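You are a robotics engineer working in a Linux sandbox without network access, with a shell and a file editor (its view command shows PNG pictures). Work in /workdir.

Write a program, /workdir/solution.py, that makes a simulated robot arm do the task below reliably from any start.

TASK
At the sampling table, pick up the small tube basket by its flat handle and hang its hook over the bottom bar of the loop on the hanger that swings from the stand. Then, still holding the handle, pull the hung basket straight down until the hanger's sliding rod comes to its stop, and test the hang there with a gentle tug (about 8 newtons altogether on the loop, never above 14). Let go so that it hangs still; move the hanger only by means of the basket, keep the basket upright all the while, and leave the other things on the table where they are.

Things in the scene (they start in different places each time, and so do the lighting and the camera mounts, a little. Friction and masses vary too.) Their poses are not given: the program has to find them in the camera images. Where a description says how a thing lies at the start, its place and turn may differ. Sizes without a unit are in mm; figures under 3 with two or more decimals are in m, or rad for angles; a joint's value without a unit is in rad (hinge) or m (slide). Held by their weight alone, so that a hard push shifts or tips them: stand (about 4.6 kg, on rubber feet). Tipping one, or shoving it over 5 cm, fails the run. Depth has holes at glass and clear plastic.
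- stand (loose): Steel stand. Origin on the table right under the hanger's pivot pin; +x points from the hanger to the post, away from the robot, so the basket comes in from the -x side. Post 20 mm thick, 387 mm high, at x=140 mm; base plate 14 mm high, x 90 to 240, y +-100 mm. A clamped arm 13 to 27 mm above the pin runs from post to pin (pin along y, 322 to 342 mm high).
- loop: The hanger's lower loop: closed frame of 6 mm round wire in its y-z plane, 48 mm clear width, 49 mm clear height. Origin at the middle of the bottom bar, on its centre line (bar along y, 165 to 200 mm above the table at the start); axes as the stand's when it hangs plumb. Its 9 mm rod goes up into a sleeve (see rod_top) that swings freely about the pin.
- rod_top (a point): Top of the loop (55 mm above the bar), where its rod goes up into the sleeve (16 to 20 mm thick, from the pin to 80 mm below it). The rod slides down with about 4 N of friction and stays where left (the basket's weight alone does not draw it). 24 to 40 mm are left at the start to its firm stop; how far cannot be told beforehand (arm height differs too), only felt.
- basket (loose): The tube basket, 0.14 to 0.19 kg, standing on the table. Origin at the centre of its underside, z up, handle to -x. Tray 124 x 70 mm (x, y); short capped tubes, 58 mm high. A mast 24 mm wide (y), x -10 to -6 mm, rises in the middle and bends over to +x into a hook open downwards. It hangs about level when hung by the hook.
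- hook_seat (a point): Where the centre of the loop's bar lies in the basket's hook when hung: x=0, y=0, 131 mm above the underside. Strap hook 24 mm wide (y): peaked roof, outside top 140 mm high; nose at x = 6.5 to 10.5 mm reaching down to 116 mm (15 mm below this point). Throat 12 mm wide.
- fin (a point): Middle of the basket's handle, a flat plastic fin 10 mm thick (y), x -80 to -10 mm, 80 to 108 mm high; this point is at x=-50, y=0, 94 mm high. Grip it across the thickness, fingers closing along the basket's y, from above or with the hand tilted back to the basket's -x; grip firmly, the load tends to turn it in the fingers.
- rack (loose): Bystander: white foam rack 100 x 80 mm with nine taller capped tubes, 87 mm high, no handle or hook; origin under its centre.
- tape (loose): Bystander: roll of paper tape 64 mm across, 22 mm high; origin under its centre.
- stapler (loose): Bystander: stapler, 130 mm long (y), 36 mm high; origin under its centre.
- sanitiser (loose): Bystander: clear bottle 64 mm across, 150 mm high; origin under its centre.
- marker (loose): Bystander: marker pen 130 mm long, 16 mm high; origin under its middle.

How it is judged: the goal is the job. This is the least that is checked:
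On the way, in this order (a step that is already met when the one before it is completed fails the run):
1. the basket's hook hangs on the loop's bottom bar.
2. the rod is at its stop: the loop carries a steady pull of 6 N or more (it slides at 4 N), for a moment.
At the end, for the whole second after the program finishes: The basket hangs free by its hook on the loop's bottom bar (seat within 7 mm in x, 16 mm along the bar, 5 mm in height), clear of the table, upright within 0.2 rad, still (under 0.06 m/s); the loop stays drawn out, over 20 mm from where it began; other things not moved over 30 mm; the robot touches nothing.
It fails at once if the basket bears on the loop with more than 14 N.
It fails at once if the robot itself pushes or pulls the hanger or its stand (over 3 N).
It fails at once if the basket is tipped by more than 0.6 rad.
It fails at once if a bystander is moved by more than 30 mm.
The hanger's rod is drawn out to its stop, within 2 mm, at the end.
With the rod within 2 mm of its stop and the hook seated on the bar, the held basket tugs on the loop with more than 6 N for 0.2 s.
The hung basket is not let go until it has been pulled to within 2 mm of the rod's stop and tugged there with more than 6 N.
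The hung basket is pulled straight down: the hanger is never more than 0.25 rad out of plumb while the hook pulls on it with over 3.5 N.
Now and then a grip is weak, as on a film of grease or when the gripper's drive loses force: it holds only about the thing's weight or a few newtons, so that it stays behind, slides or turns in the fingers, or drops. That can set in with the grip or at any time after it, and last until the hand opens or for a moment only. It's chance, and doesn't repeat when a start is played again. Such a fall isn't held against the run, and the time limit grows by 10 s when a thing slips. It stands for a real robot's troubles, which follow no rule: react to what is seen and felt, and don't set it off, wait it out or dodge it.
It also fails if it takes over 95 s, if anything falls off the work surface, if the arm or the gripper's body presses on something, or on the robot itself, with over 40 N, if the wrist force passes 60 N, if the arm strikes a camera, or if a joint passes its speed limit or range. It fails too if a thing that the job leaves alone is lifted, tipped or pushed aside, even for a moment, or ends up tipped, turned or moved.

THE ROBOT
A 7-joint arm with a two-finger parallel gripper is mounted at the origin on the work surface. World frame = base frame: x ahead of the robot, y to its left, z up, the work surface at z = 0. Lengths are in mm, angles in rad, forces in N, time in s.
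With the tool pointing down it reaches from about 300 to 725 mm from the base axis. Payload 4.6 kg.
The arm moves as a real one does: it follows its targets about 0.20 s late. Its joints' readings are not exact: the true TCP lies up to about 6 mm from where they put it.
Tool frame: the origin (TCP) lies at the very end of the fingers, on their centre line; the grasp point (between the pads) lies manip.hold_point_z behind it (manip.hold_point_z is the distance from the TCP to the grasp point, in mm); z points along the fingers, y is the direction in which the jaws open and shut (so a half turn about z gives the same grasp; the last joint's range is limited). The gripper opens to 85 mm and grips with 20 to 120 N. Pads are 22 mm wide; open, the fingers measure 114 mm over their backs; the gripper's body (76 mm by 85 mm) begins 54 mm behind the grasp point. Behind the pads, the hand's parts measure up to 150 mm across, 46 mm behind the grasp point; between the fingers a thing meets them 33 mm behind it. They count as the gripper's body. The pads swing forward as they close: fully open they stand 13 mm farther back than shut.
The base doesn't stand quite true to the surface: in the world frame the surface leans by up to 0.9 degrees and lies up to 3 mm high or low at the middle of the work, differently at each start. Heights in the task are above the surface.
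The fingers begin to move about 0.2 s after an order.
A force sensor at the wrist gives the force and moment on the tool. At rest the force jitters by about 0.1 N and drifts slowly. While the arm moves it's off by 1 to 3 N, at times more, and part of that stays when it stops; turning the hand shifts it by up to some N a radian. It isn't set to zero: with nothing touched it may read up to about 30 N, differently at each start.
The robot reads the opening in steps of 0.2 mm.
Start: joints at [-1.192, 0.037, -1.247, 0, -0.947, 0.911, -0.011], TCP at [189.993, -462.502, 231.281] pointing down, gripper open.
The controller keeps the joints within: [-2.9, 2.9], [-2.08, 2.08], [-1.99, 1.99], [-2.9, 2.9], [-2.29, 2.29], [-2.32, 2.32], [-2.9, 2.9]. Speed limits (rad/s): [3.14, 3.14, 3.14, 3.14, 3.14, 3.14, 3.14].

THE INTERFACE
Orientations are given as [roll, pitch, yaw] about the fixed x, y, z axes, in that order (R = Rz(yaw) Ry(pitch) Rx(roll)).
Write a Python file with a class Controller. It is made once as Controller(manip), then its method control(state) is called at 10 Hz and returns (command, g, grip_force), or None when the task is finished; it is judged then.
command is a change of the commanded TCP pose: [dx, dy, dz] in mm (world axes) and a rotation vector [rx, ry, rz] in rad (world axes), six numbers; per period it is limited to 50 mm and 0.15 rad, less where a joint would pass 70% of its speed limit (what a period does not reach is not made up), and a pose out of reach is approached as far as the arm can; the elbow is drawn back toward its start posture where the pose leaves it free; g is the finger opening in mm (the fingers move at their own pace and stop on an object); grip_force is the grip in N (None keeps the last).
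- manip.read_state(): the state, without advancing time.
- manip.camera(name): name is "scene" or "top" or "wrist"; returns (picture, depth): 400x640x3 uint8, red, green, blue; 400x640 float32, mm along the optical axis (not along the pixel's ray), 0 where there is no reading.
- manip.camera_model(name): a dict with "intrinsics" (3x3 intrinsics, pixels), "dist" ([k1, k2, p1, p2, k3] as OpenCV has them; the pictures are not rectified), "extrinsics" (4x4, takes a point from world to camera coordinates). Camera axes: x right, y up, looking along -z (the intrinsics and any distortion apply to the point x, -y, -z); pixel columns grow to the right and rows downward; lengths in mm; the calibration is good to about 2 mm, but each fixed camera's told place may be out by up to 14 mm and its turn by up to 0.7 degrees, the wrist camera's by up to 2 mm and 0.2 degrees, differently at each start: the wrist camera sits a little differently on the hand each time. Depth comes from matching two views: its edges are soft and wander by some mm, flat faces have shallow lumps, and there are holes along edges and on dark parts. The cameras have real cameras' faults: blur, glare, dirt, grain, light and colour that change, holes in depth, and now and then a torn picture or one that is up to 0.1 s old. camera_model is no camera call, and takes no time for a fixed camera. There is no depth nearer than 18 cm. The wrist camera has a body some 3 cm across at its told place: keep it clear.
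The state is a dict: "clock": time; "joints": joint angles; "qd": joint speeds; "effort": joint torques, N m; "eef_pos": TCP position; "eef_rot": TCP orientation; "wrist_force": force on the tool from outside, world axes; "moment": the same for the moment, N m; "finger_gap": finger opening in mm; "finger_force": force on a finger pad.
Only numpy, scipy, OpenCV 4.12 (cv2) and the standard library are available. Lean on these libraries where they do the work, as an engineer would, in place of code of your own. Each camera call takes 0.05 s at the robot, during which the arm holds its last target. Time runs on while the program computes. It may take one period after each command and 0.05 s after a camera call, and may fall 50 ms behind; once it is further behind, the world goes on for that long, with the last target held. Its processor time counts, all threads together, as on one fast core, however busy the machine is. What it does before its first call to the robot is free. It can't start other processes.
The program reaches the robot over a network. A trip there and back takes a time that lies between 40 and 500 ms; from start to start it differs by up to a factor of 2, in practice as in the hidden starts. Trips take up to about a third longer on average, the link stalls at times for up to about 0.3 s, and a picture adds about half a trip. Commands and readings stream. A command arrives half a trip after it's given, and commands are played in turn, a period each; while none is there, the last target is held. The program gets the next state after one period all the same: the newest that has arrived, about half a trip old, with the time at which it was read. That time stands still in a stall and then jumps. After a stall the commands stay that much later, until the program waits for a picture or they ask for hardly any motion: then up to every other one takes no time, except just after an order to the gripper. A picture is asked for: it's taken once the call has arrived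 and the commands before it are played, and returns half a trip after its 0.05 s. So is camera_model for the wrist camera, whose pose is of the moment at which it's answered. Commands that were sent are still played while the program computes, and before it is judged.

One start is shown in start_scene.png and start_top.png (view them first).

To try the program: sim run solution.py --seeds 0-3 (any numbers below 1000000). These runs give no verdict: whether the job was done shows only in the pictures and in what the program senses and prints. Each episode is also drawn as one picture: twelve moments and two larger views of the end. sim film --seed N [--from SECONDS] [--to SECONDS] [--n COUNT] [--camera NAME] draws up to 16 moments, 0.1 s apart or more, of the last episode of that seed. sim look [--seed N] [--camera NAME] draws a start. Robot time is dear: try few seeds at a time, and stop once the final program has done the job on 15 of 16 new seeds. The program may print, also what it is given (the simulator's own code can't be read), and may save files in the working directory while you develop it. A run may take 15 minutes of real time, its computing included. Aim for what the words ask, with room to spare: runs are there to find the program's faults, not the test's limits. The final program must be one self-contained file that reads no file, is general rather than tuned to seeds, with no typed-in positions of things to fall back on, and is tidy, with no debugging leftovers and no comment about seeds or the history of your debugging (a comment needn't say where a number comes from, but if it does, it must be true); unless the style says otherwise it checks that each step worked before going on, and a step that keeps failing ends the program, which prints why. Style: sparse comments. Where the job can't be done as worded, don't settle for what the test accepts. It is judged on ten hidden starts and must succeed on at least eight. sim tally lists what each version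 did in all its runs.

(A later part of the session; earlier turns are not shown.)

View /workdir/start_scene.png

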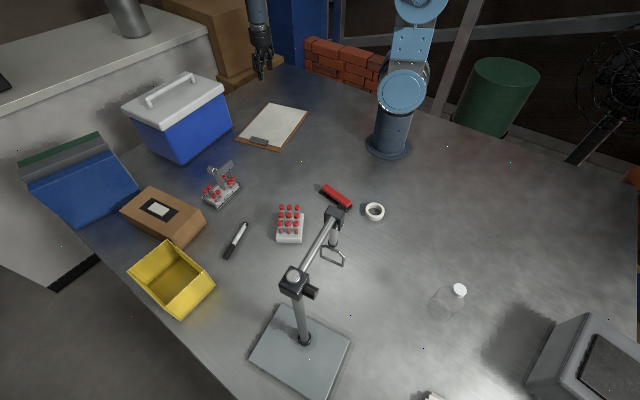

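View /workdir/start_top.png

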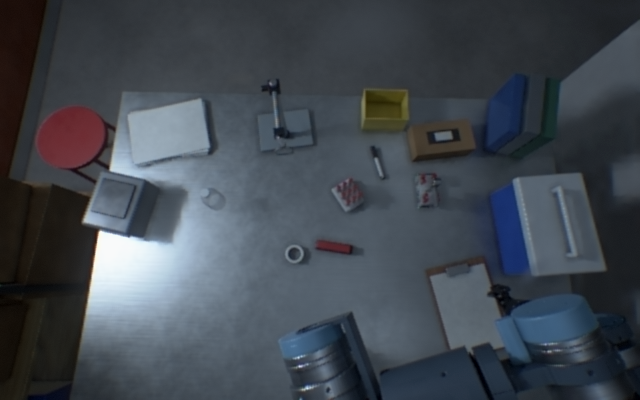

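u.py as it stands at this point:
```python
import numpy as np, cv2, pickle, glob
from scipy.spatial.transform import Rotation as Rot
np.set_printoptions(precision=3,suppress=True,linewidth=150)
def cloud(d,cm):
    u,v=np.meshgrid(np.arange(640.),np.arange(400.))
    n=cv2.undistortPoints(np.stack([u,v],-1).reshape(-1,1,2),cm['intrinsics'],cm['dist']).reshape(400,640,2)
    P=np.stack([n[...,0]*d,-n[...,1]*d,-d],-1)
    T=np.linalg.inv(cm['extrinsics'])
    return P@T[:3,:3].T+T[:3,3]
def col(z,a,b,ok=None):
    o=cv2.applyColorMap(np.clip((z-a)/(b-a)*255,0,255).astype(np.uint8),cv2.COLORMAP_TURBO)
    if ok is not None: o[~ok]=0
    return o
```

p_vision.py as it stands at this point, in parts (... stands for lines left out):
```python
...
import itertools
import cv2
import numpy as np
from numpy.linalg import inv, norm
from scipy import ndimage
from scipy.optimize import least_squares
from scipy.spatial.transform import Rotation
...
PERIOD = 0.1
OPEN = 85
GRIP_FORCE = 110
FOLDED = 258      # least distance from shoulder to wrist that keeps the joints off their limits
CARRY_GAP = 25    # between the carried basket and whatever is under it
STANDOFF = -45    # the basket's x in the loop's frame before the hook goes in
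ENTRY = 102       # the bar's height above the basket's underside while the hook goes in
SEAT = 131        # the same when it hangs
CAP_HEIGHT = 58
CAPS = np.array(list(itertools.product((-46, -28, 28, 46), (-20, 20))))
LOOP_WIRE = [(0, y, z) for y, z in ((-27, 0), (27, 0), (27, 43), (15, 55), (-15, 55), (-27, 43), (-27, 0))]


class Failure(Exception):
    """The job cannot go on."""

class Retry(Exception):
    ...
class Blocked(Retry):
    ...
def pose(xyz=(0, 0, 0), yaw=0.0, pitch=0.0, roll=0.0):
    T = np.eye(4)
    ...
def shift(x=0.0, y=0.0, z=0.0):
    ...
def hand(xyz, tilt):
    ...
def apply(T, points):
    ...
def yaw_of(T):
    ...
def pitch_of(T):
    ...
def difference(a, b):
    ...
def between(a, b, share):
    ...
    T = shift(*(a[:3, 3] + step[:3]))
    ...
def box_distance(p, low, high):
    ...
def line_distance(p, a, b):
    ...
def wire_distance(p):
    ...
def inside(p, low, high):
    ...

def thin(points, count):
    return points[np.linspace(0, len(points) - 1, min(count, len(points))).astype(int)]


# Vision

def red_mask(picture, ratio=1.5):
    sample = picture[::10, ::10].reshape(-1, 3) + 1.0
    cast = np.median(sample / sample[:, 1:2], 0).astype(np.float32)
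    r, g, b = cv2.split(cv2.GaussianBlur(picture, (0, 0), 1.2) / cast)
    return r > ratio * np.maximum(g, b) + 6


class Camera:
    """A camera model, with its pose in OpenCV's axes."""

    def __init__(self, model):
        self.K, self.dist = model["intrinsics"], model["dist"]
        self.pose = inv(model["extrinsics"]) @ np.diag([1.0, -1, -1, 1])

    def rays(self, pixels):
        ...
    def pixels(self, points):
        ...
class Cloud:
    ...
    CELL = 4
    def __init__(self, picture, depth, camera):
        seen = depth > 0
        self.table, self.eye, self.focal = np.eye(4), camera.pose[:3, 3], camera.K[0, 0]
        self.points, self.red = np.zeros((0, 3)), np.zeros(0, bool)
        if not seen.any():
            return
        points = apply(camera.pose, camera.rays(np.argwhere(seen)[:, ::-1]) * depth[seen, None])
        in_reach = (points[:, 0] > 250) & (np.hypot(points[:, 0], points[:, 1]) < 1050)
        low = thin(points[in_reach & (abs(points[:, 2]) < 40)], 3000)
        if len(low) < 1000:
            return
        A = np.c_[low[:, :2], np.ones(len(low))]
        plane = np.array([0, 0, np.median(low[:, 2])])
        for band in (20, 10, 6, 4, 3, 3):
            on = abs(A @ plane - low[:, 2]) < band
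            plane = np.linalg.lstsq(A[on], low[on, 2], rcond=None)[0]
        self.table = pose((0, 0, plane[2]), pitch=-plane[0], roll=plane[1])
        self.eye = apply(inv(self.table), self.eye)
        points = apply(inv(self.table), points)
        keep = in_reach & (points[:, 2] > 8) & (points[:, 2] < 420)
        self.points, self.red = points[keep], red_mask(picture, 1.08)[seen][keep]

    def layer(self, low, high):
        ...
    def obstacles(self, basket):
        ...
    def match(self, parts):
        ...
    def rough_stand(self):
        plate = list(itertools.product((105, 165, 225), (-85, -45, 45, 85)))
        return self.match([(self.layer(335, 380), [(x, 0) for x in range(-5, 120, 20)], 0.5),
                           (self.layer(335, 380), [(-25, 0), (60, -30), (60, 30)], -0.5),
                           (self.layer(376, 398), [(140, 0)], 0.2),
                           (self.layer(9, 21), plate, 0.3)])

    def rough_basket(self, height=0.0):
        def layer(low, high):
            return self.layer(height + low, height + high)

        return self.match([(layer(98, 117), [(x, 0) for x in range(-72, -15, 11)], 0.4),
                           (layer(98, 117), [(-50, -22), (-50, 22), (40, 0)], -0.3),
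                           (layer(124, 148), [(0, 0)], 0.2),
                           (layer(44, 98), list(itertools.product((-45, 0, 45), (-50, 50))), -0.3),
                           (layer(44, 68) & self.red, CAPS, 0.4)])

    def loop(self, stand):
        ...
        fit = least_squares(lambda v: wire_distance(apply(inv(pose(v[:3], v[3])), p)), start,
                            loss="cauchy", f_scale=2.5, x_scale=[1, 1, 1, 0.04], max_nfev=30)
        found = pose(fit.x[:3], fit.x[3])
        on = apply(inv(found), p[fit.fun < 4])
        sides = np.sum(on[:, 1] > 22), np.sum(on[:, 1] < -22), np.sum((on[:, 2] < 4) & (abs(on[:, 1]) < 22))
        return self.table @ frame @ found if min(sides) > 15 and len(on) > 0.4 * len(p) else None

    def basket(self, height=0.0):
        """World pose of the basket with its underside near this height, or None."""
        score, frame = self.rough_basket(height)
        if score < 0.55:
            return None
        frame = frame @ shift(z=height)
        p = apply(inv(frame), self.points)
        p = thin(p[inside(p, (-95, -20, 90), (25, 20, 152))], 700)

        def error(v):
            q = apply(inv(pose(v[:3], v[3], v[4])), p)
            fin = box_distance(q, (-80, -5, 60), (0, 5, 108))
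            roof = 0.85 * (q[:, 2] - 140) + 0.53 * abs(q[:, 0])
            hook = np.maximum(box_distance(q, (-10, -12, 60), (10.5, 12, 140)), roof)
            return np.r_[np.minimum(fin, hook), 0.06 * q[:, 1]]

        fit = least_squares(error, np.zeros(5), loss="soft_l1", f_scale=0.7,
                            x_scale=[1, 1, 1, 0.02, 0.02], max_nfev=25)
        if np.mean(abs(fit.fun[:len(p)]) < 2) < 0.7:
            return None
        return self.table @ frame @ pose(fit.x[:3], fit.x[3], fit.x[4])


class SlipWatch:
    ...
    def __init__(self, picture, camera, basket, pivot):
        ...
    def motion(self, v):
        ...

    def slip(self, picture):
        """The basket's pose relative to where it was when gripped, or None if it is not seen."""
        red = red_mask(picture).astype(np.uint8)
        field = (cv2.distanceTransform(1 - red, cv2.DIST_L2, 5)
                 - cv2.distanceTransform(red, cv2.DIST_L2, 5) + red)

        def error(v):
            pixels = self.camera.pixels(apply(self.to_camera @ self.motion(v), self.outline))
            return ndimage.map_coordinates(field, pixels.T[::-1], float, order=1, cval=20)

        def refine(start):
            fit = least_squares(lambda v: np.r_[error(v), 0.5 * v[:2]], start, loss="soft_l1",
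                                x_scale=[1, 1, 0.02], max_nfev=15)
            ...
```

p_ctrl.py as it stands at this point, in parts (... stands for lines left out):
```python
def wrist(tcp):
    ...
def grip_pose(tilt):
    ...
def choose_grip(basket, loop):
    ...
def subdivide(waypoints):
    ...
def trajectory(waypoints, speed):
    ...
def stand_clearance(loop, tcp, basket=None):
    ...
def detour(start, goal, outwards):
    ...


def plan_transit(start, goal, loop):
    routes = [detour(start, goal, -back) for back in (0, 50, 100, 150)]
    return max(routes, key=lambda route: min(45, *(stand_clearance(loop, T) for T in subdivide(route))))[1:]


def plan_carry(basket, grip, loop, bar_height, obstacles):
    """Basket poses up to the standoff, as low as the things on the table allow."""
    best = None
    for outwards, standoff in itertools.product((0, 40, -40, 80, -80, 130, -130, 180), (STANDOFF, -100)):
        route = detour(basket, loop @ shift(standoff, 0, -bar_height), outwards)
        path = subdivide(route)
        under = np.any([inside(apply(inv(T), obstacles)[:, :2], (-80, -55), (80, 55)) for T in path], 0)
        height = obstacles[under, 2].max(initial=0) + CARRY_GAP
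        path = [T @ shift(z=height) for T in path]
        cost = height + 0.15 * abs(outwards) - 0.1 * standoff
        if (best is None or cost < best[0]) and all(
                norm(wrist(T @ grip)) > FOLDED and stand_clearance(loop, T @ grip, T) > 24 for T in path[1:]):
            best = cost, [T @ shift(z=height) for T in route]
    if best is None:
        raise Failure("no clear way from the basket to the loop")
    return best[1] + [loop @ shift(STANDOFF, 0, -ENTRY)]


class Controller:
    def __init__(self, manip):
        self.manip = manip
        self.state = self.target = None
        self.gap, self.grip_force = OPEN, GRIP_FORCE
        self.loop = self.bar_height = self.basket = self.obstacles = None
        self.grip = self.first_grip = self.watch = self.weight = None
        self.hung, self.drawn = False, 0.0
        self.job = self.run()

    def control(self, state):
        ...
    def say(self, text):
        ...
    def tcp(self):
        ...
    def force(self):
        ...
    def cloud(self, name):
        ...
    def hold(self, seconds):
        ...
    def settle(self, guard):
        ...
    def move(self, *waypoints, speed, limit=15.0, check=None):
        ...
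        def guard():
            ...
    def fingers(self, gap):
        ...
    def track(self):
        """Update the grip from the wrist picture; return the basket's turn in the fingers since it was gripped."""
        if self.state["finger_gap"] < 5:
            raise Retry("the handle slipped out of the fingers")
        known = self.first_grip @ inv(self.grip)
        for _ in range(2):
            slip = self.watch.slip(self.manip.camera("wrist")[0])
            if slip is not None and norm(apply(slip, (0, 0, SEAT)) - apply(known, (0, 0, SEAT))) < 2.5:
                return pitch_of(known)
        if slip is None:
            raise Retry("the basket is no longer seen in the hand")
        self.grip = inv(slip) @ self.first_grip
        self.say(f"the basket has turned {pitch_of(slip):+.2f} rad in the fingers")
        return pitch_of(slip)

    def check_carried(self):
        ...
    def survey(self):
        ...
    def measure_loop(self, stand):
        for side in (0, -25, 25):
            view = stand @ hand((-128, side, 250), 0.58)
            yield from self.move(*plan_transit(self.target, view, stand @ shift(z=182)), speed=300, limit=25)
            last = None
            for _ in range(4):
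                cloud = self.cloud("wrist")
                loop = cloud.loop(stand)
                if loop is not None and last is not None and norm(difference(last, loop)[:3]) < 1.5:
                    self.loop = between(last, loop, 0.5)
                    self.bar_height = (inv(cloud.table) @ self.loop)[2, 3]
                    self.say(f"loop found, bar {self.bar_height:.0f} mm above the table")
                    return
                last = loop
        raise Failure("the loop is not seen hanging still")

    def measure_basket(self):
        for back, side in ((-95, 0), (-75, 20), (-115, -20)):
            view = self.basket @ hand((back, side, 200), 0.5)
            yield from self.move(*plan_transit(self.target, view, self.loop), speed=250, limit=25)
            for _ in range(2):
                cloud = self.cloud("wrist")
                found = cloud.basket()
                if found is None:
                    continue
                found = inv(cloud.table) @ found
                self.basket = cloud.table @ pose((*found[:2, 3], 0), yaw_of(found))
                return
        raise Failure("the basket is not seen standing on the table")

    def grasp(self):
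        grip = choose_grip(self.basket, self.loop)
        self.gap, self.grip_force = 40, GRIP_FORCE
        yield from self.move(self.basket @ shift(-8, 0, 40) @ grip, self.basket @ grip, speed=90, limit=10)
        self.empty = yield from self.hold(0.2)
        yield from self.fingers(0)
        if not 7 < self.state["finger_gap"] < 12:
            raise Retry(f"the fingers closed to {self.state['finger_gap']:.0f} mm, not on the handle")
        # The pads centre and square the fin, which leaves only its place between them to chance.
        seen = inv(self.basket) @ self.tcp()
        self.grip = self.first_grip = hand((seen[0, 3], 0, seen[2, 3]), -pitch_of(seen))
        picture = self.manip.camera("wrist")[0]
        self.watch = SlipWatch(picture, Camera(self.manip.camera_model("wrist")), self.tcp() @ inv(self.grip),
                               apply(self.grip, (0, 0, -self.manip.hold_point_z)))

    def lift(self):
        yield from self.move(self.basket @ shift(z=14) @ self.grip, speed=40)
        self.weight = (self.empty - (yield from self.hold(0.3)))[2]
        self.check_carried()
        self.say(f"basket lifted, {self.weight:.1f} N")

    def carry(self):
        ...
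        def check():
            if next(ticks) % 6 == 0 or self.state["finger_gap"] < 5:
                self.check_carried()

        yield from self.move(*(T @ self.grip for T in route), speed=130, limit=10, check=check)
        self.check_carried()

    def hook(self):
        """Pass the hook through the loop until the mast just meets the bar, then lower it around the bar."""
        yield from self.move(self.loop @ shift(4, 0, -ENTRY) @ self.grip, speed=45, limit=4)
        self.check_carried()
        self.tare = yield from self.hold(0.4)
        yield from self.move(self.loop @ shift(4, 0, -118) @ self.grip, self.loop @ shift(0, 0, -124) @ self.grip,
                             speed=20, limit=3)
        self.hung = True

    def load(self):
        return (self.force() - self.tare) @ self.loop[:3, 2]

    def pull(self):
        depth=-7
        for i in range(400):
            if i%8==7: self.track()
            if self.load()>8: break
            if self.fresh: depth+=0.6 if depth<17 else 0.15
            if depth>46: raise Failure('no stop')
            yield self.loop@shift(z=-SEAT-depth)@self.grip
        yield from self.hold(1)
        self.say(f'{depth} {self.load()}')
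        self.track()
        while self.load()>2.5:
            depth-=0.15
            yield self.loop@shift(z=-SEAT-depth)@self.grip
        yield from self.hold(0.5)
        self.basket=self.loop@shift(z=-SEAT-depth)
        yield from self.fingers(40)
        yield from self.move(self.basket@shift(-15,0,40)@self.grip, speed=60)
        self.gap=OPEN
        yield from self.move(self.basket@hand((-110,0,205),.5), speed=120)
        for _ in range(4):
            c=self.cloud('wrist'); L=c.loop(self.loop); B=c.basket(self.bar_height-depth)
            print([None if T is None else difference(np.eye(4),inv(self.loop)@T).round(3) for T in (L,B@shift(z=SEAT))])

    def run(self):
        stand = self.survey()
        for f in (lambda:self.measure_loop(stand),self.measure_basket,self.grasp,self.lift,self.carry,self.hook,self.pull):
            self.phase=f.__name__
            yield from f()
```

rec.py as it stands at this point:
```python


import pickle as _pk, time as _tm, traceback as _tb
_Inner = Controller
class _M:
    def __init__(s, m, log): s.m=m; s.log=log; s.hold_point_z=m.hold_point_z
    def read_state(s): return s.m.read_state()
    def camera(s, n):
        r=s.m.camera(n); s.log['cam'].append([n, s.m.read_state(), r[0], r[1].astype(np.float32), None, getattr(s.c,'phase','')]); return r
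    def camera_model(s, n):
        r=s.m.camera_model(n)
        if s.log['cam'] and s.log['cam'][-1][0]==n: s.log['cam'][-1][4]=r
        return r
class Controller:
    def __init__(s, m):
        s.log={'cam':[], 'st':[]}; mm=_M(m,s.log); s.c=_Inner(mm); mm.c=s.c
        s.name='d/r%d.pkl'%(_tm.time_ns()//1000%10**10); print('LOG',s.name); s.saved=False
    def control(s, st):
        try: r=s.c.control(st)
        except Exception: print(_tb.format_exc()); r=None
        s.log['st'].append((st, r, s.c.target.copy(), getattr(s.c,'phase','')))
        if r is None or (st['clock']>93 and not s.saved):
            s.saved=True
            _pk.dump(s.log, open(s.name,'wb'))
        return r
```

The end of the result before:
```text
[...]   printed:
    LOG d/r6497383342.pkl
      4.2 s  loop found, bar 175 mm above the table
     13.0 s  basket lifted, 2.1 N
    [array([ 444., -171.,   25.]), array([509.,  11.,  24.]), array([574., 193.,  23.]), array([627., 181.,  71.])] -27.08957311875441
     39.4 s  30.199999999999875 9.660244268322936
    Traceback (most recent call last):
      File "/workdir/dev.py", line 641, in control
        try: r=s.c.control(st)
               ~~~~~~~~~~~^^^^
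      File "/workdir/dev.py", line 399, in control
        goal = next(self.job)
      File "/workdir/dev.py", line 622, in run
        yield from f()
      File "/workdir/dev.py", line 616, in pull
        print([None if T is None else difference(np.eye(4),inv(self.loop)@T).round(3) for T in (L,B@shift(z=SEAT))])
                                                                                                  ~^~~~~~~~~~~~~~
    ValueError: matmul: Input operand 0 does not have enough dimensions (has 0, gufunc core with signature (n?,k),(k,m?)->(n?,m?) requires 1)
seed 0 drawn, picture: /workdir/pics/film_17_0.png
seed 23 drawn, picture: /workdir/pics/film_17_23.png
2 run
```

```bash
cd /workdir; cat > tr.py <<'E'
from u import *
import sys
L=pickle.load(open(sys.argv[1],'rb')); a,b=map(float,sys.argv[2:4]); k=int(sys.argv[4]) if len(sys.argv)>4 else 1
for i,(st,r,T,ph) in enumerate(L['st']):
    if a<=st['clock']<=b and i%k==0: print('%.2f'%st['clock'],ph,st['eef_pos'].round(1),T[2,3].round(2),st['wrist_force'].round(1),st['moment'].round(2),round(st['finger_gap'],1),round(st['finger_force']))
E
cat > sh.py <<'E'
from u import *
import sys
L=[c for c in pickle.load(open(sys.argv[1],'rb'))['cam'] if c[0]=='wrist']; a,b=map(float,sys.argv[2:4])
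L=[c for c in L if a<=c[1]['clock']<=b]; ims=[]
for i in np.linspace(0,len(L)-1,8).round().astype(int):
    c=L[i]; im=c[2][...,::-1].copy(); cv2.putText(im,'%.1f %s'%(c[1]['clock'],c[5]),(5,25),0,.8,(0,255,255),2); ims.append(im)
ims.append(col(c[3],150,450,c[3]>0))
cv2.imwrite('m.png',cv2.resize(np.vstack([np.hstack(ims[i:i+3]) for i in (0,3,6)]),None,fx=.8,fy=.8,interpolation=3))
E
ls -t d | head -3; python3 tr.py d/r6497383769.pkl 21 37 4;python3 tr.py d/r6497383769.pkl 36.4 42 1; python3 sh.py d/r6497383769.pkl 10 50
```

View /workdir/m.png

View /workdir/pics/film_17_23.png

```text
r6497383769.pkl
r6497383342.pkl
p1799216162236811236.pkl
21.65 hook [541.6 159.3 148.5] 148.35 [  6.6  15.4 -28.2] [0.49 1.06 0.32] 8.6 107
22.05 hook [541.7 159.5 148.5] 144.48 [  6.5  15.2 -28.1] [0.49 1.05 0.34] 8.6 107
22.45 hook [541.4 159.8 143.3] 136.74 [  6.7  15.3 -28.2] [0.49 1.05 0.33] 8.6 107
22.85 hook [541.6 159.5 135.9] 129.57 [  7.   15.3 -28.3] [0.5  1.05 0.33] 8.6 107
23.25 hook [539.4 159.8 129. ] 126.36 [  6.7  15.1 -28.1] [0.49 1.04 0.32] 8.6 107
23.65 pull [537.8 160.6 126.7] 125.16 [  6.6  14.7 -28.2] [0.48 1.05 0.32] 8.6 107
24.05 pull [537.8 160.7 125. ] 122.76 [  6.7  15.2 -28.5] [0.49 1.05 0.34] 8.6 107
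24.59 pull [537.8 160.8 122.6] 120.36 [  6.8  15.1 -27.7] [0.49 1.04 0.33] 8.6 107
24.99 pull [537.5 160.5 120.2] 117.96 [  6.3  14.7 -28.2] [0.48 1.06 0.32] 8.6 107
25.53 pull [537.9 160.6 117.8] 115.56 [  6.4  14.8 -25.8] [0.37 0.73 0.29] 8.6 107
25.93 pull [537.9 160.6 115.6] 113.16 [  6.8  14.8 -24.5] [0.36 0.55 0.34] 8.6 107
26.48 pull [537.8 160.5 112.8] 110.76 [  6.7  15.5 -24.8] [0.42 0.53 0.43] 8.6 108
26.88 pull [537.7 160.5 110.7] 108.36 [  6.6  15.3 -24.7] [0.38 0.55 0.37] 8.6 108
27.55 pull [537.7 160.6 108. ] 106.56 [  6.5  15.  -24.7] [0.34 0.56 0.31] 8.6 107
27.95 pull [537.7 160.6 106.4] 104.16 [  6.6  14.6 -24.5] [0.32 0.57 0.29] 8.6 107
28.42 pull [537.7 160.6 104. ] 101.76 [  6.3  15.  -24.4] [0.33 0.55 0.28] 8.6 107
28.88 pull [537.7 160.7 102.4] 101.31 [  6.5  14.6 -24.7] [0.31 0.56 0.28] 8.6 107
29.49 pull [537.7 160.6 101.4] 100.71 [  6.6  15.  -24.7] [0.32 0.57 0.28] 8.6 107
29.89 pull [537.7 160.7 100.9] 100.11 [  6.7  14.9 -24.8] [0.33 0.56 0.28] 8.6 107
30.57 pull [537.7 160.7 100.2] 99.51 [  6.6  14.8 -24.7] [0.32 0.55 0.28] 8.6 107
30.97 pull [537.7 160.7  99.7] 98.91 [  6.7  14.9 -24.8] [0.33 0.56 0.28] 8.6 107
31.50 pull [537.7 160.7  99. ] 98.31 [  6.7  14.9 -24.7] [0.33 0.56 0.29] 8.6 107
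31.90 pull [537.7 160.7  98.5] 97.71 [  6.6  14.9 -25. ] [0.34 0.56 0.3 ] 8.6 107
32.44 pull [537.7 160.7  97.8] 97.11 [  6.6  14.8 -24.6] [0.32 0.56 0.3 ] 8.6 107
32.84 pull [537.7 160.7  97.3] 96.51 [  6.7  14.9 -24.7] [0.34 0.55 0.29] 8.6 107
33.38 pull [537.7 160.7  96.6] 95.91 [  6.6  15.  -24.8] [0.34 0.55 0.3 ] 8.6 107
33.78 pull [537.7 160.7  96.1] 95.31 [  6.7  14.9 -24.9] [0.34 0.55 0.3 ] 8.6 107
34.33 pull [537.6 160.7  95.4] 94.71 [  6.6  14.9 -24.8] [0.33 0.56 0.3 ] 8.6 107
34.73 pull [537.6 160.7  94.9] 94.11 [  6.7  15.  -24.6] [0.34 0.55 0.3 ] 8.6 107
35.27 pull [537.6 160.7  94.2] 93.51 [  6.7  14.8 -24.6] [0.34 0.55 0.3 ] 8.6 107
35.67 pull [537.6 160.7  93.7] 92.91 [  6.6  14.8 -24.5] [0.34 0.56 0.31] 8.6 107
36.20 pull [537.6 160.7  93. ] 92.31 [  6.6  14.6 -24.5] [0.33 0.56 0.3 ] 8.6 107
36.60 pull [537.6 160.7  92.5] 91.71 [  6.8  15.1 -24.7] [0.33 0.56 0.3 ] 8.6 107
36.40 pull [537.6 160.7  92.7] 92.01 [  6.8  15.  -24.8] [0.33 0.55 0.3 ] 8.6 107
36.50 pull [537.6 160.7  92.6] 91.86 [  6.7  15.  -24.5] [0.35 0.55 0.31] 8.6 107
36.60 pull [537.6 160.7  92.5] 91.71 [  6.8  15.1 -24.7] [0.33 0.56 0.3 ] 8.6 107
36.70 pull [537.6 160.7  92.3] 91.56 [  6.6  14.9 -24.5] [0.34 0.56 0.31] 8.6 107
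36.80 pull [537.7 160.7  92.2] 91.41 [  6.5  14.9 -23.7] [0.28 0.43 0.29] 8.6 108
37.04 pull [537.8 160.7  92.1] 91.26 [  6.5  14.4 -21.9] [0.18 0.16 0.25] 8.6 108
37.14 pull [537.8 160.7  92. ] 91.11 [  6.4  14.5 -20.8] [0.15 0.06 0.22] 8.6 108
37.24 pull [537.8 160.7  92. ] 90.96 [  6.2  14.4 -20.5] [ 0.09 -0.02  0.21] 8.6 108
37.34 pull [537.9 160.7  91.9] 90.96 [  6.4  14.3 -19.6] [ 0.06 -0.12  0.2 ] 8.6 108
37.44 pull [538.  160.8  91.9] 90.96 [  6.3  14.1 -19.1] [ 0.01 -0.21  0.18] 8.6 108
37.54 pull [538.1 160.8  91.8] 90.96 [  6.4  13.8 -18.7] [-0.01 -0.28  0.17] 8.6 108
37.64 pull [538.1 160.8  91.8] 90.96 [  6.4  13.8 -18.4] [-0.04 -0.31  0.16] 8.6 108
37.74 pull [538.1 160.8  91.8] 90.96 [  6.1  13.9 -18.2] [-0.03 -0.31  0.15] 8.6 108
37.84 pull [538.1 160.7  91.8] 90.96 [  6.4  14.  -18.2] [-0.03 -0.31  0.15] 8.6 108
37.94 pull [538.1 160.8  91.8] 90.96 [  6.2  13.9 -18. ] [-0.04 -0.33  0.16] 8.6 108
38.04 pull [538.1 160.8  91.8] 90.96 [  6.2  14.  -18.2] [-0.04 -0.32  0.15] 8.6 108
38.13 pull [538.1 160.8  91.8] 90.96 [  6.2  13.9 -18.2] [-0.02 -0.32  0.16] 8.6 108
38.24 pull [538.1 160.8  91.8] 90.96 [  6.3  13.8 -18.2] [-0.03 -0.32  0.15] 8.6 108
38.33 pull [538.1 160.8  91.8] 91.11 [  6.5  13.9 -18.5] [-0.03 -0.31  0.16] 8.6 108
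38.58 pull [538.1 160.8  91.8] 91.26 [  6.3  13.9 -18.2] [-0.03 -0.32  0.15] 8.6 108
38.68 pull [538.1 160.8  91.8] 91.41 [  6.4  13.8 -18.1] [-0.03 -0.32  0.15] 8.6 108
38.78 pull [538.1 160.8  91.8] 91.56 [  6.4  13.8 -18.2] [-0.03 -0.32  0.16] 8.6 108
38.88 pull [538.1 160.8  91.8] 91.71 [  6.2  13.7 -18.3] [-0.03 -0.32  0.15] 8.6 108
38.98 pull [538.1 160.8  91.8] 91.86 [  6.5  14.  -18.2] [-0.02 -0.33  0.15] 8.6 108
39.08 pull [538.1 160.8  91.8] 92.01 [  6.5  13.8 -18.3] [-0.03 -0.32  0.15] 8.6 108
39.18 pull [538.1 160.8  91.8] 92.16 [  6.3  13.8 -18.2] [-0.03 -0.31  0.16] 8.6 108
39.28 pull [538.1 160.8  91.8] 92.31 [  6.1  13.8 -18.1] [-0.04 -0.31  0.16] 8.6 108
39.38 pull [538.1 160.8  91.8] 92.46 [  6.4  13.7 -18.3] [-0.04 -0.32  0.13] 8.6 108
39.48 pull [538.1 160.8  91.8] 92.61 [  6.3  13.7 -19. ] [-0.01 -0.19  0.12] 8.6 108
39.58 pull [538.1 160.8  91.9] 92.76 [  6.1  13.7 -19.9] [ 0.01 -0.08  0.11] 8.6 108
39.68 pull [538.1 160.8  91.9] 92.91 [  6.4  13.9 -20.2] [0.06 0.01 0.13] 8.6 108
39.78 pull [538.1 160.7  92. ] 93.06 [  6.2  13.9 -21.8] [0.13 0.17 0.17] 8.6 108
39.88 pull [537.9 160.6  92.2] 93.21 [  6.6  14.6 -23.6] [0.3  0.42 0.29] 8.6 108
39.98 pull [537.6 160.6  92.3] 93.36 [  6.7  15.2 -25.7] [0.4  0.67 0.34] 8.6 108
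40.08 pull [537.4 160.6  92.5] 93.36 [  6.6  15.1 -27.6] [0.47 0.94 0.35] 8.6 107
40.18 pull [537.3 160.6  92.7] 93.36 [  6.9  15.2 -28.5] [0.5  1.05 0.33] 8.6 107
40.28 pull [537.4 160.6  93.1] 93.36 [  6.7  15.3 -28.1] [0.49 1.04 0.33] 8.6 107
40.38 pull [537.5 160.7  93.3] 93.36 [  6.7  15.1 -28.3] [0.5  1.04 0.34] 8.6 107
40.48 pull [537.6 160.7  93.4] 93.36 [  6.6  14.9 -28. ] [0.49 1.05 0.33] 8.6 107
40.58 pull [537.6 160.7  93.5] 93.36 [  6.6  15.  -28.3] [0.5  1.04 0.33] 8.6 107
40.68 pull [537.6 160.7  93.6] 93.36 [  6.7  14.8 -28.1] [0.5  1.05 0.33] 8.6 107
40.78 pull [537.6 160.7  93.6] 93.36 [  6.8  15.1 -28.2] [0.49 1.05 0.35] 8.6 107
40.88 pull [537.6 160.8  93.6] 93.36 [  6.6  15.2 -26.4] [0.43 0.81 0.33] 13.4 0
40.98 pull [537.7 160.8  93.7] 93.36 [  6.5  15.1 -26.7] [0.41 0.8  0.33] 28.2 0
41.08 pull [537.7 160.8  93.8] 95.03 [  6.6  15.  -26.5] [0.43 0.8  0.32] 39.8 0
41.18 pull [537.7 160.8  93.8] 98.37 [  6.6  15.1 -26.6] [0.41 0.81 0.33] 39.9 0
41.28 pull [537.7 160.7  94.1] 103.38 [  6.8  15.  -26.7] [0.42 0.8  0.33] 39.9 0
41.38 pull [537.3 160.6  95.3] 108.39 [  7.   14.9 -26.8] [0.42 0.81 0.33] 39.9 0
41.48 pull [536.3 160.8  97.8] 113.4 [  6.9  15.3 -27.2] [0.42 0.82 0.33] 39.9 0
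41.58 pull [534.7 161.4 102. ] 118.41 [  7.1  14.7 -26.6] [0.42 0.8  0.33] 39.9 0
41.68 pull [533.1 162.  106.7] 123.42 [  6.5  14.8 -26.9] [0.43 0.81 0.32] 39.9 0
41.78 pull [531.4 162.5 111.6] 128.42 [  6.4  15.1 -26.5] [0.42 0.8  0.33] 39.9 0
41.88 pull [529.6 163.  116.5] 131.76 [  6.2  15.1 -26.4] [0.41 0.8  0.33] 39.9 0
41.98 pull [527.8 163.5 121.5] 133.43 [  6.9  14.7 -26.9] [0.42 0.81 0.33] 39.9 0
```

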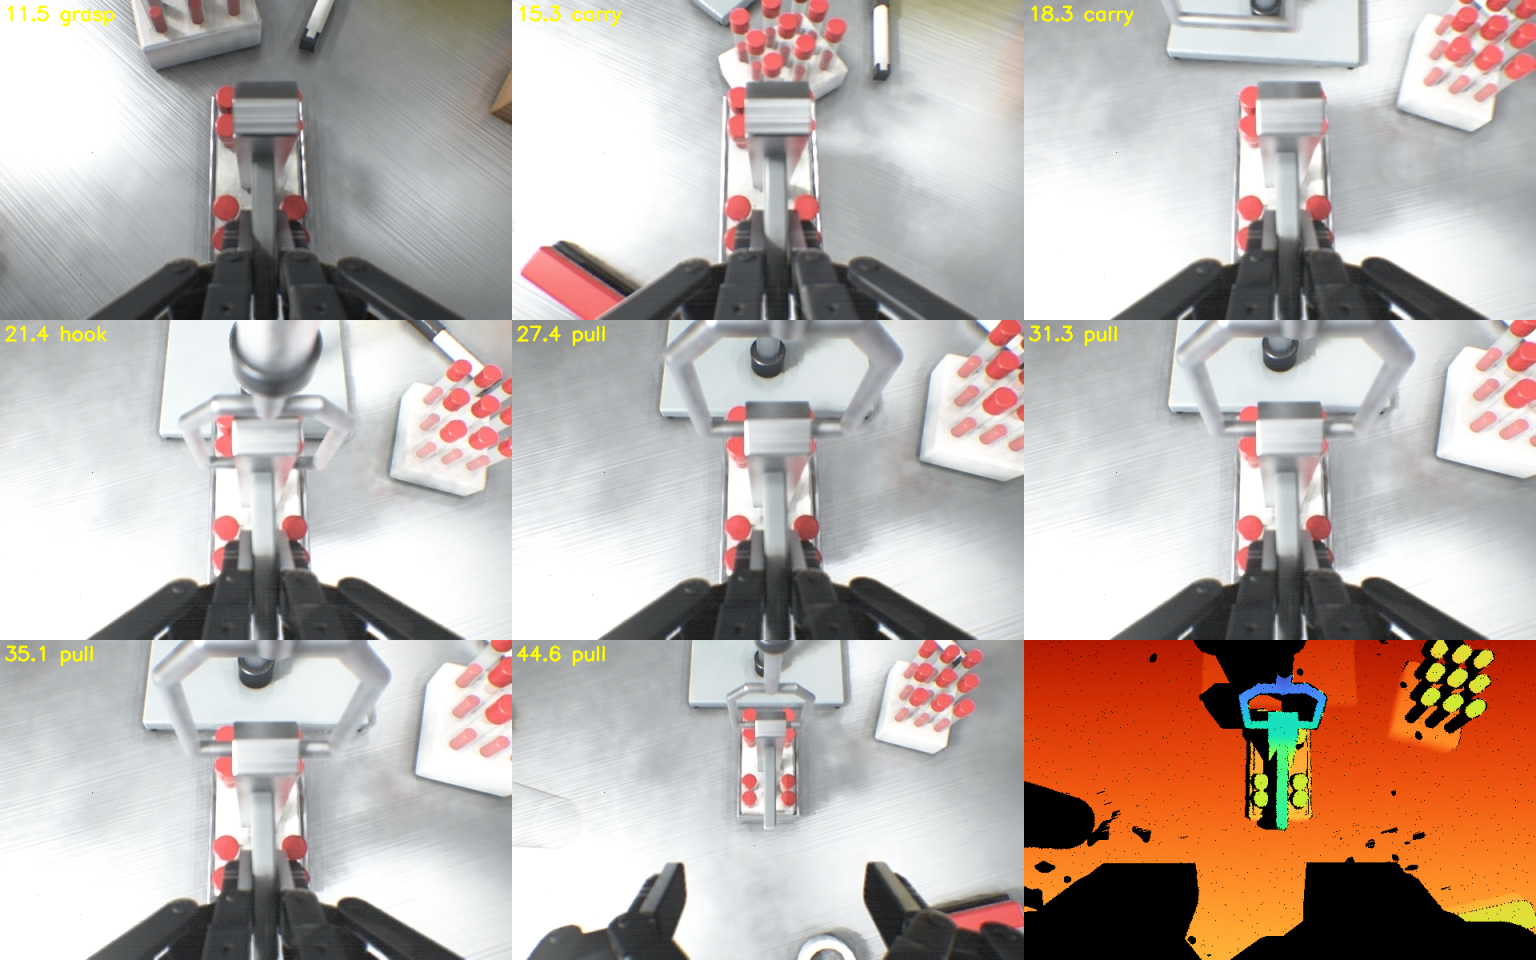

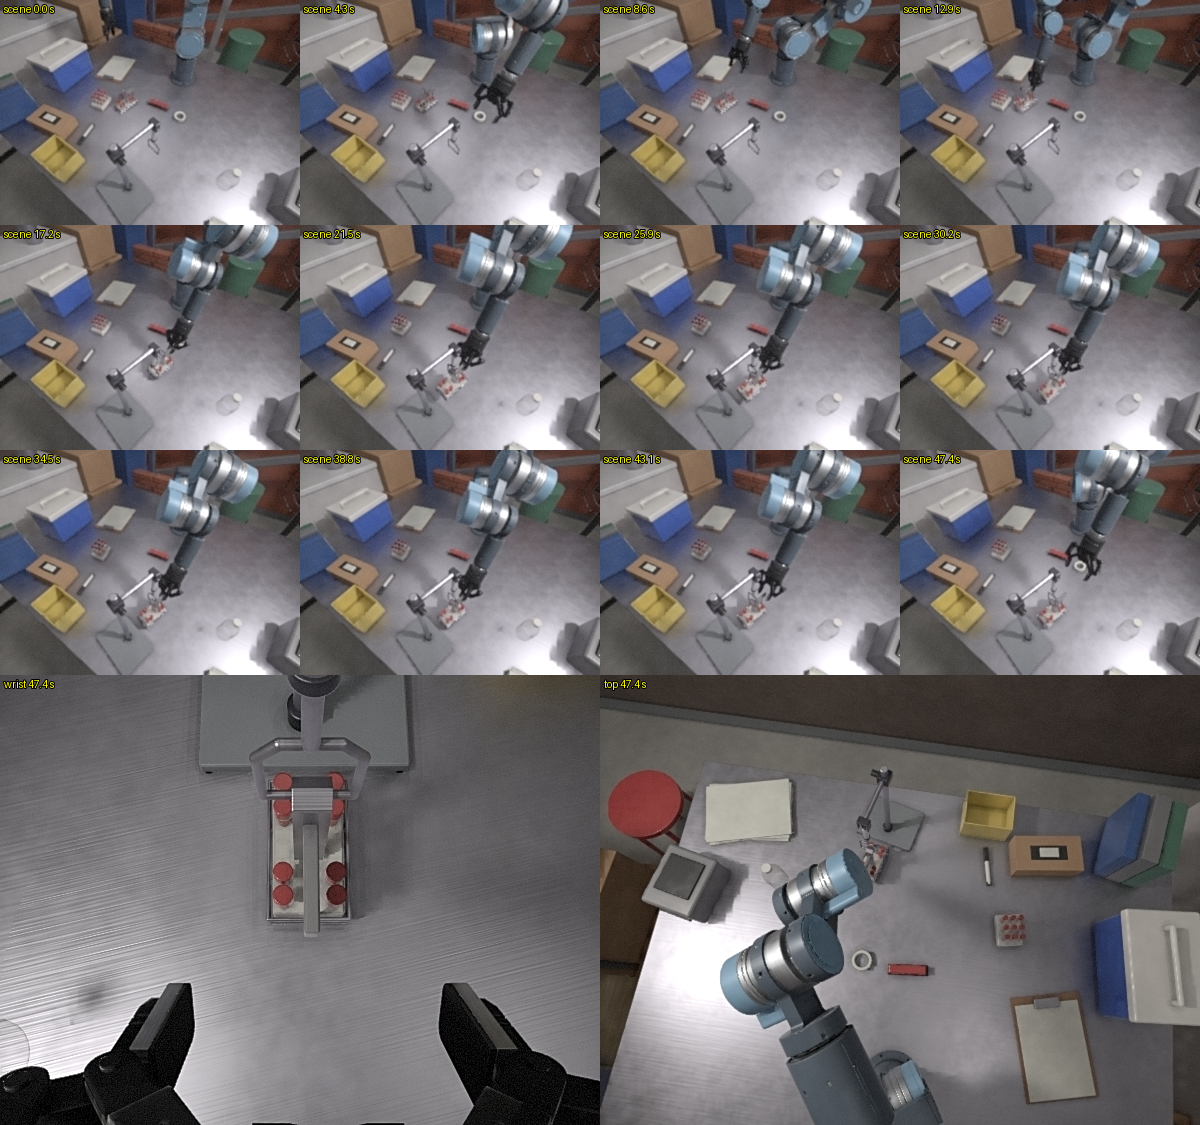

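```bash
cd /workdir; python3 - <<'E'
s=open('p_vision.py').read()
a=s.index('def red_mask'); b=s.index('class Camera')
s=s[:a]+'''def redness(picture):
    sample = picture[::10, ::10].reshape(-1, 3) + 1.0
    cast = np.median(sample / sample[:, 1:2], 0).astype(np.float32)
    r, g, b = cv2.split(cv2.GaussianBlur(picture, (0, 0), 1.2) / cast)
    return (r - np.maximum(g, b)) / (r + 30)


def cap_mask(picture):
    """The held basket's red caps, in the middle of the wrist picture, however pale the exposure makes them."""
    red = redness(picture)
    return red > max(0.1, 0.5 * np.percentile(red[::2, 240:400:2], 98.5))


'''+s[b:]
s=s.replace("red_mask(picture, 1.08)[seen][keep]","redness(picture)[seen][keep] > 0.1").replace("red_mask(","cap_mask(")
a=s.index('    def rough_basket'); b=s.index('    def loop')
s=s[:a]+'''    def rough_basket(self):
        return self.match([(self.layer(98, 117), [(x, 0) for x in range(-72, -15, 11)], 0.4),
                           (self.layer(98, 117), [(-50, -22), (-50, 22), (40, 0)], -0.3),
                           (self.layer(124, 148), [(0, 0)], 0.2),
                           (self.layer(44, 98), list(itertools.product((-45, 0, 45), (-50, 50))), -0.3),
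                           (self.layer(44, 68) & self.red, CAPS, 0.4)])

'''+s[b:]
a=s.index('    def basket(self'); b=s.index('        def error(v):\n            q =')
s=s[:a]+'''    def standing_basket(self):
        score, guess = self.rough_basket()
        found = self.fit_basket(guess) if score > 0.5 else None
        if found is None or abs(found[2, 3]) > 20:
            return None
        flat = abs(found[2, 3]) < 4 and abs(pitch_of(found)) < 0.06
        return self.table @ (pose((*found[:2, 3], 0), yaw_of(found)) if flat else found)

    def hung_basket(self, loop):
        frame = inv(self.table) @ loop
        p = apply(inv(frame), self.points)
        fin = p[inside(p, (-65, -24, -78), (-25, 24, -10))]
        if len(fin) < 60:
            return None
        _, y, z = np.median(fin[fin[:, 2] > np.percentile(fin[:, 2], 90) - 8], 0)
        found = self.fit_basket(frame @ shift(0, y, z - 108))
        return None if found is None else self.table @ found

    def fit_basket(self, frame):
        p = apply(inv(frame), self.points)
        p = thin(p[inside(p, (-95, -16, 90), (22, 16, 148))], 700)
        if len(p) < 200:
            return None

'''+s[b:]
s=s.replace("return self.table @ frame @ pose(fit.x[:3], fit.x[3], fit.x[4])","return frame @ pose(fit.x[:3], fit.x[3], fit.x[4])")
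s=s.replace("CAP_HEIGHT = 58","TUG = 8.0\nCAP_HEIGHT = 58")
open('p_vision.py','w').write(s)

s=open('p_ctrl.py').read()
s=s.replace('''def plan_carry(''','''def height_under(path, obstacles):
    under = np.any([inside(apply(inv(T), obstacles)[:, :2], (-80, -55), (80, 55)) for T in path], 0)
    return obstacles[under, 2].max(initial=0)


def plan_set_down(basket, grip, loop, obstacles):
    """The nearest free place on the table, with room behind it for a basket that hangs nose down."""
    offsets = sorted(itertools.product(range(-160, 161, 20), repeat=2), key=norm)
    for x, y in offsets:
        place = basket @ shift(x, y)
        if (norm(wrist(place @ grip)) > FOLDED + 5 and stand_clearance(loop, place @ grip, place) > 35
                and not height_under([place, place @ shift(40)], obstacles)):
            return place
    raise Failure("no free place to put the basket down")


def plan_carry(''')
s=s.replace('''        under = np.any([inside(apply(inv(T), obstacles)[:, :2], (-80, -55), (80, 55)) for T in path], 0)
        height = obstacles[under, 2].max(initial=0) + CARRY_GAP
''','''        height = height_under(path, obstacles) + CARRY_GAP
''')
s=s.replace('''        self.grip = self.first_grip = self.watch = self.weight = None
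''','''        self.grip = self.first_grip = self.watch = self.weight = self.tare = None
''')
s=s.replace('''                cloud = self.cloud("wrist")
                found = cloud.basket()
                if found is None:
                    continue
                found = inv(cloud.table) @ found
                self.basket = cloud.table @ pose((*found[:2, 3], 0), yaw_of(found))
                return
''','''                found = self.cloud("wrist").standing_basket()
                if found is not None:
                    self.basket = found
                    return
''')
s=s.replace('''            slip = self.watch.slip(self.manip.camera("wrist")[0])
''','''            slip = self.watch.slip(self.manip.camera("wrist")[0])
            self.state = self.manip.read_state()
''')
s=s.replace("self.empty","self.tare")
a=s.index('    def hook(self)')
s=s[:a]+'''    def hook(self):
        """Pass the hook through the loop until the mast just meets the bar, then lower it around the bar."""
        self.tare = yield from self.hold(0.3)
        yield from self.move(self.loop @ shift(4, 0, -ENTRY) @ self.grip, speed=50, limit=4)
        self.hung, self.drawn = True, -7.0
        self.check_carried()
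        self.tare = yield from self.hold(0.3)
        yield from self.move(self.loop @ shift(4, 0, -118) @ self.grip, self.hanging() @ self.grip, speed=25, limit=3)

    def pull(self):
        """Draw the rod down, creep up to its stop, and hold the tug there."""
        creep_from, sliding, tug, unchecked, idle = 18.0, [], [], 0.0, 0
        for _ in range(400):
            if not self.fresh:
                yield self.target
                continue
            unchecked += 0.1
            if unchecked > 3 or self.state["finger_gap"] < 5:
                unchecked = 0.0
                self.check_hung()
            load = self.load()
            if load > 2.8 and not sliding:
                creep_from = min(creep_from, self.drawn + 18)
            if 2.8 < load < 5.2:
                sliding.append(load)
            tug = tug + [load] if load > TUG - 0.7 else []
            if len(tug) >= 8 or load > TUG + 3:
                break
            if load > np.clip(np.median(sliding or 4) + 1, 4.5, 5.8):
                step = 0.015 * (TUG + 0.1 - load)
            else:
                step = np.clip(creep_from - self.drawn, 0.17, 0.7)
            idle = idle + step if load < 0.8 else 0
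            if idle > 16:
                self.hung = False
                raise Retry("the hook has missed the bar")
            if self.drawn > 48:
                raise Retry("the rod's stop is not felt")
            self.drawn += step
            unchecked += step
            yield self.raised(-step)
        self.check_hung()
        if len(tug) < 8 or self.drawn < 19:
            raise Retry(f"no steady tug at the stop ({load:.1f} N after {self.drawn:.0f} mm)")
        self.say(f"stop felt after {self.drawn:.0f} mm, tugged with {min(tug):.1f} to {max(tug):.1f} N")

    def unload(self):
        """Ease up until the loop carries little more than the basket's weight."""
        for _ in range(50):
            if self.load() < self.weight + 1.5:
                break
            step = (0.12 if self.load() > TUG - 1 else 0.04) * self.fresh
            self.drawn -= step
            yield self.raised(step)
        yield from self.hold(0.3)

    def let_go(self):
        self.grip_force = 20
        for self.gap in (8, 9, 10, 11, 12, 14):
            yield self.target
        yield from self.fingers(40)

    def back_off(self):
        yield from self.move(self.target @ inv(self.first_grip) @ shift(-20, 0, 45) @ self.first_grip, speed=90)
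        self.gap = OPEN

    def look_at_hung(self):
        yield from self.move(self.hanging() @ hand((-110, 0, 205), 0.5), speed=150)
        for _ in range(3):
            found = self.cloud("wrist").hung_basket(self.loop)
            if found is not None:
                return found

    def release(self):
        yield from self.unload()
        if abs(pitch_of(inv(self.loop) @ self.target @ inv(self.grip))) > 0.03:
            yield from self.move(self.hanging() @ shift(z=1) @ self.grip, speed=10, limit=5)
        yield from self.let_go()
        yield from self.back_off()

    def verify(self):
        for _ in range(4):
            found = yield from self.look_at_hung()
            print(None if found is None else difference(np.eye(4),inv(self.loop)@found@shift(z=SEAT)).round(3), self.state['clock'])

    # Recovery

    def regrip(self):
        """Level the hung basket and take a fresh grip, the fingers staying around the handle."""
        yield from self.unload()
        self.drawn = max(self.drawn, 0.0)
        yield from self.move(self.hanging() @ self.first_grip, speed=20, limit=6)
        self.track()
        if self.seat()[2] > 2 - self.drawn:
            yield from self.move(self.raised(1.5 - self.drawn - self.seat()[2]), speed=6, limit=4)
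        yield from self.fingers(22)
        yield from self.move(self.hanging() @ self.first_grip, speed=30, limit=6)
        yield from self.fingers(0)
        self.check_hung()

    def set_down(self):
        """Stand the basket on the table again; one that has turned nose down is rolled back over its front edge."""
        place = self.target @ inv(self.first_grip)
        height = (inv(self.loop) @ place)[2, 3] + self.bar_height
        self.basket = place @ shift(z=-height)
        if self.state["finger_gap"] > 5 and height > 3:
            start, self.basket = self.basket, plan_set_down(self.basket, self.first_grip, self.loop, self.obstacles)
            slip = self.first_grip @ inv(self.grip)
            sag = -apply(slip, [(-62, 0, 0), (62, 0, 0)])[:, 2].min()
            over = shift(z=max(height, height_under(subdivide([start, self.basket]), self.obstacles) + sag + 5))
            if norm(difference(start, self.basket)) > 1:
                yield from self.move(start @ over @ self.first_grip, self.basket @ over @ self.first_grip, speed=120)
            try:
                yield from self.move(self.basket @ self.first_grip, speed=25, limit=8)
            except Blocked:
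                pass
        yield from self.let_go()
        yield from self.back_off()

    def run(self):
        yield from self.measure_loop(self.survey())
        for attempt in range(5):
            try:
                if self.hung:
                    yield from self.regrip()
                else:
                    if attempt:
                        yield from self.set_down()
                    for step in (self.measure_basket, self.grasp, self.lift, self.carry, self.hook):
                        yield from step()
                yield from self.pull()
                break
            except Retry as reason:
                self.say(reason)
        else:
            raise Failure("five attempts have failed")
        yield from self.release()
        yield from self.verify()
'''
s=s.replace('''    # Steps
''','''    def check_hung(self):
        before = self.seat()[2]
        turn = self.track()
        self.drawn -= self.seat()[2] - before
        if abs(turn) > 0.11:
            raise Retry("the grip does not hold")

    def seat(self):
        """The hook's seat in the frame of the loop as first found."""
        return apply(inv(self.loop) @ self.target @ inv(self.grip), (0, 0, SEAT))

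    def hanging(self):
        return self.loop @ shift(z=-SEAT - self.drawn)

    def raised(self, height):
        return shift(*height * self.loop[:3, 2]) @ self.target

    def load(self):
        """Force on the loop: the tare was taken with the basket's weight in the hand."""
        return (self.force() - self.tare) @ self.loop[:3, 2]

    # Steps
''')
open('p_ctrl.py','w').write(s)
s=open('rec.py').read()
s=s.replace("        try: r=s.c.control(st)\n","        g=s.c.job.gi_yieldfrom; s.c.phase=g.__name__ if g else ''\n        try: r=s.c.control(st)\n")
open('rec.py','w').write(s)
E
cat > go.sh <<'E'
cd /workdir; cat p_vision.py p_ctrl.py > solution.py; cat solution.py rec.py > dev.py; sim run dev.py --seeds $1 | grep -v "printed:" | sed 's/(forces smoothed.*limit)//'
E
bash go.sh 14-17
```

```text
seed 14: stopped at 52.16 s: the program stopped with an error, or used up its computing time (52.16 s, 0.8 s of it while the program computed)
  peaks : {'wrist_N': 6.58, 'joint_speed': 0.3}
    Traceback (most recent call last):
      File "/workdir/dev.py", line 797, in control
        _pk.dump(s.log, open(s.name,'wb'))
        ~~~~~~~~^^^^^^^^^^^^^^^^^^^^^^^^^^
    OSError: [Errno 27] File too large
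    LOG d/r7305535745.pkl
      3.7 s  loop found, bar 180 mm above the table
     11.0 s  the basket has turned -0.00 rad in the fingers
     11.0 s  basket lifted, 0.6 N
    [array([504., -46.,  19.]), array([504.,   5.,  19.]), array([503.,  57.,  19.]), array([503.,  57.,  72.])] -29.984233319464543
     12.0 s  the basket is no longer seen in the hand
     20.6 s  basket lifted, 1.9 N
    [array([504., -47.,  19.]), array([504.,   5.,  19.]), array([503.,  57.,  19.]), array([503.,  57.,  72.])] -29.08638421895427
     25.7 s  the basket has turned +0.11 rad in the fingers
     25.7 s  the grip does not hold
     28.4 s  the basket has turned -0.01 rad in the fingers
     43.2 s  stop felt after 31 mm, tugged with 7.3 to 7.8 N
    [ 5.6900e-01 -1.2310e+00 -3.2551e+01 -0.0000e+00 -2.0000e-03 -1.0000e-03] 49.1333
    [ 7.4900e-01 -1.1120e+00 -3.2536e+01  0.0000e+00 -1.0000e-03  4.0000e-03] 50.0583
    [ 6.040e-01 -1.637e+00 -3.247e+01 -0.000e+00 -3.000e-03 -3.000e-03] 50.975
    [ 5.8200e-01 -9.8700e-01 -3.2551e+01  0.0000e+00 -1.0000e-03  4.0000e-03] 51.9
seed 15: stopped at 56.28 s: the program stopped with an error, or used up its computing time (56.28 s, 0.63 s of it while the program computed)
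  peaks : {'wrist_N': 9.25, 'joint_speed': 0.55}
    Traceback (most recent call last):
      File "/workdir/dev.py", line 797, in control
        _pk.dump(s.log, open(s.name,'wb'))
        ~~~~~~~~^^^^^^^^^^^^^^^^^^^^^^^^^^
    OSError: [Errno 27] File too large
    LOG d/r7305569931.pkl
      4.6 s  loop found, bar 187 mm above the table
     13.6 s  basket lifted, 1.4 N
    [array([ 466., -116.,   62.]), array([437.,  40.,  65.]), array([408., 195.,  68.]), array([461., 180.,  83.])] -29.073081640279128
     21.8 s  the basket has turned +0.05 rad in the fingers
     24.6 s  the basket has turned -0.03 rad in the fingers
     45.8 s  stop felt after 41 mm, tugged with 7.6 to 8.6 N
    [ 1.7200e-01  1.4010e+00 -3.9837e+01  0.0000e+00  2.0000e-03 -1.0000e-03] 52.925
    [ 3.720e-01  1.426e+00 -3.978e+01 -0.000e+00  3.000e-03  7.000e-03] 53.9583
    [ 2.9200e-01  1.3120e+00 -3.9746e+01 -0.0000e+00  0.0000e+00  7.0000e-03] 54.9833
    [ 3.7700e-01  8.9600e-01 -3.9827e+01  0.0000e+00  4.0000e-03 -1.1000e-02] 55.9667
seed 16: stopped at 57.68 s: the program stopped with an error, or used up its computing time (57.68 s, 0.52 s of it while the program computed)
  peaks : {'wrist_N': 6.74, 'joint_speed': 0.66}
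    Traceback (most recent call last):
      File "/workdir/dev.py", line 797, in control
        _pk.dump(s.log, open(s.name,'wb'))
        ~~~~~~~~^^^^^^^^^^^^^^^^^^^^^^^^^^
    OSError: [Errno 27] File too large
    LOG d/r7305489017.pkl
      4.2 s  loop found, bar 189 mm above the table
     12.7 s  basket lifted, 1.4 N
    [array([598.,  23.,  22.]), array([606.,  93.,  22.]), array([614., 164.,  22.]), array([615., 165.,  84.])] -34.068976400871286
     19.2 s  the basket has turned +0.04 rad in the fingers
     21.8 s  the basket has turned -0.01 rad in the fingers
     47.4 s  stop felt after 44 mm, tugged with 7.3 to 7.7 N
    [ 2.1800e-01 -1.0200e-01 -4.1208e+01  0.0000e+00 -1.0000e-03  6.0000e-03] 54.325
    [-1.0800e-01 -1.1330e+00 -4.1789e+01  0.0000e+00 -2.0000e-03  3.0000e-03] 55.3333
    [ 5.1000e-02 -6.2900e-01 -4.1679e+01  0.0000e+00 -1.0000e-03  3.0000e-03] 56.325
    [-2.1000e-02 -8.8800e-01 -4.1683e+01  0.0000e+00 -1.0000e-03  2.0000e-03] 57.325
seed 17: stopped at 47.04 s: the program stopped with an error, or used up its computing time (47.04 s, 0.68 s of it while the program computed)
  peaks : {'wrist_N': 8.2, 'joint_speed': 0.45}
    Traceback (most recent call last):
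      File "/workdir/dev.py", line 797, in control
        _pk.dump(s.log, open(s.name,'wb'))
        ~~~~~~~~^^^^^^^^^^^^^^^^^^^^^^^^^^
    OSError: [Errno 27] File too large
    LOG d/r7305465715.pkl
      3.9 s  loop found, bar 189 mm above the table
     11.2 s  basket lifted, 1.8 N
    [array([530., -66.,  59.]), array([476.,   8.,  60.]), array([502.,  84.,  61.]), array([502.,  84.,  88.])] -34.06578225394284
     16.9 s  the basket has turned +0.04 rad in the fingers
     19.5 s  the basket has turned -0.01 rad in the fingers
     36.7 s  stop felt after 36 mm, tugged with 7.6 to 8.0 N
    [ 3.0800e-01 -7.8900e-01 -3.4876e+01  0.0000e+00 -2.0000e-03  8.0000e-03] 43.7917
    [ 1.8900e-01 -7.9400e-01 -3.4958e+01 -0.0000e+00 -2.0000e-03 -9.0000e-03] 44.875
    [ 2.5500e-01 -4.3600e-01 -3.5085e+01  0.0000e+00  4.0000e-03 -1.0000e-03] 45.85
    [ 2.010e-01 -1.085e+00 -3.503e+01  0.000e+00 -0.000e+00  4.000e-03] 46.8
seed 14 drawn, picture: /workdir/pics/film_21_14.png
seed 15 drawn, picture: /workdir/pics/film_21_15.png
seed 16 drawn, picture: /workdir/pics/film_21_16.png
seed 17 drawn, picture: /workdir/pics/film_21_17.png
4 run
```

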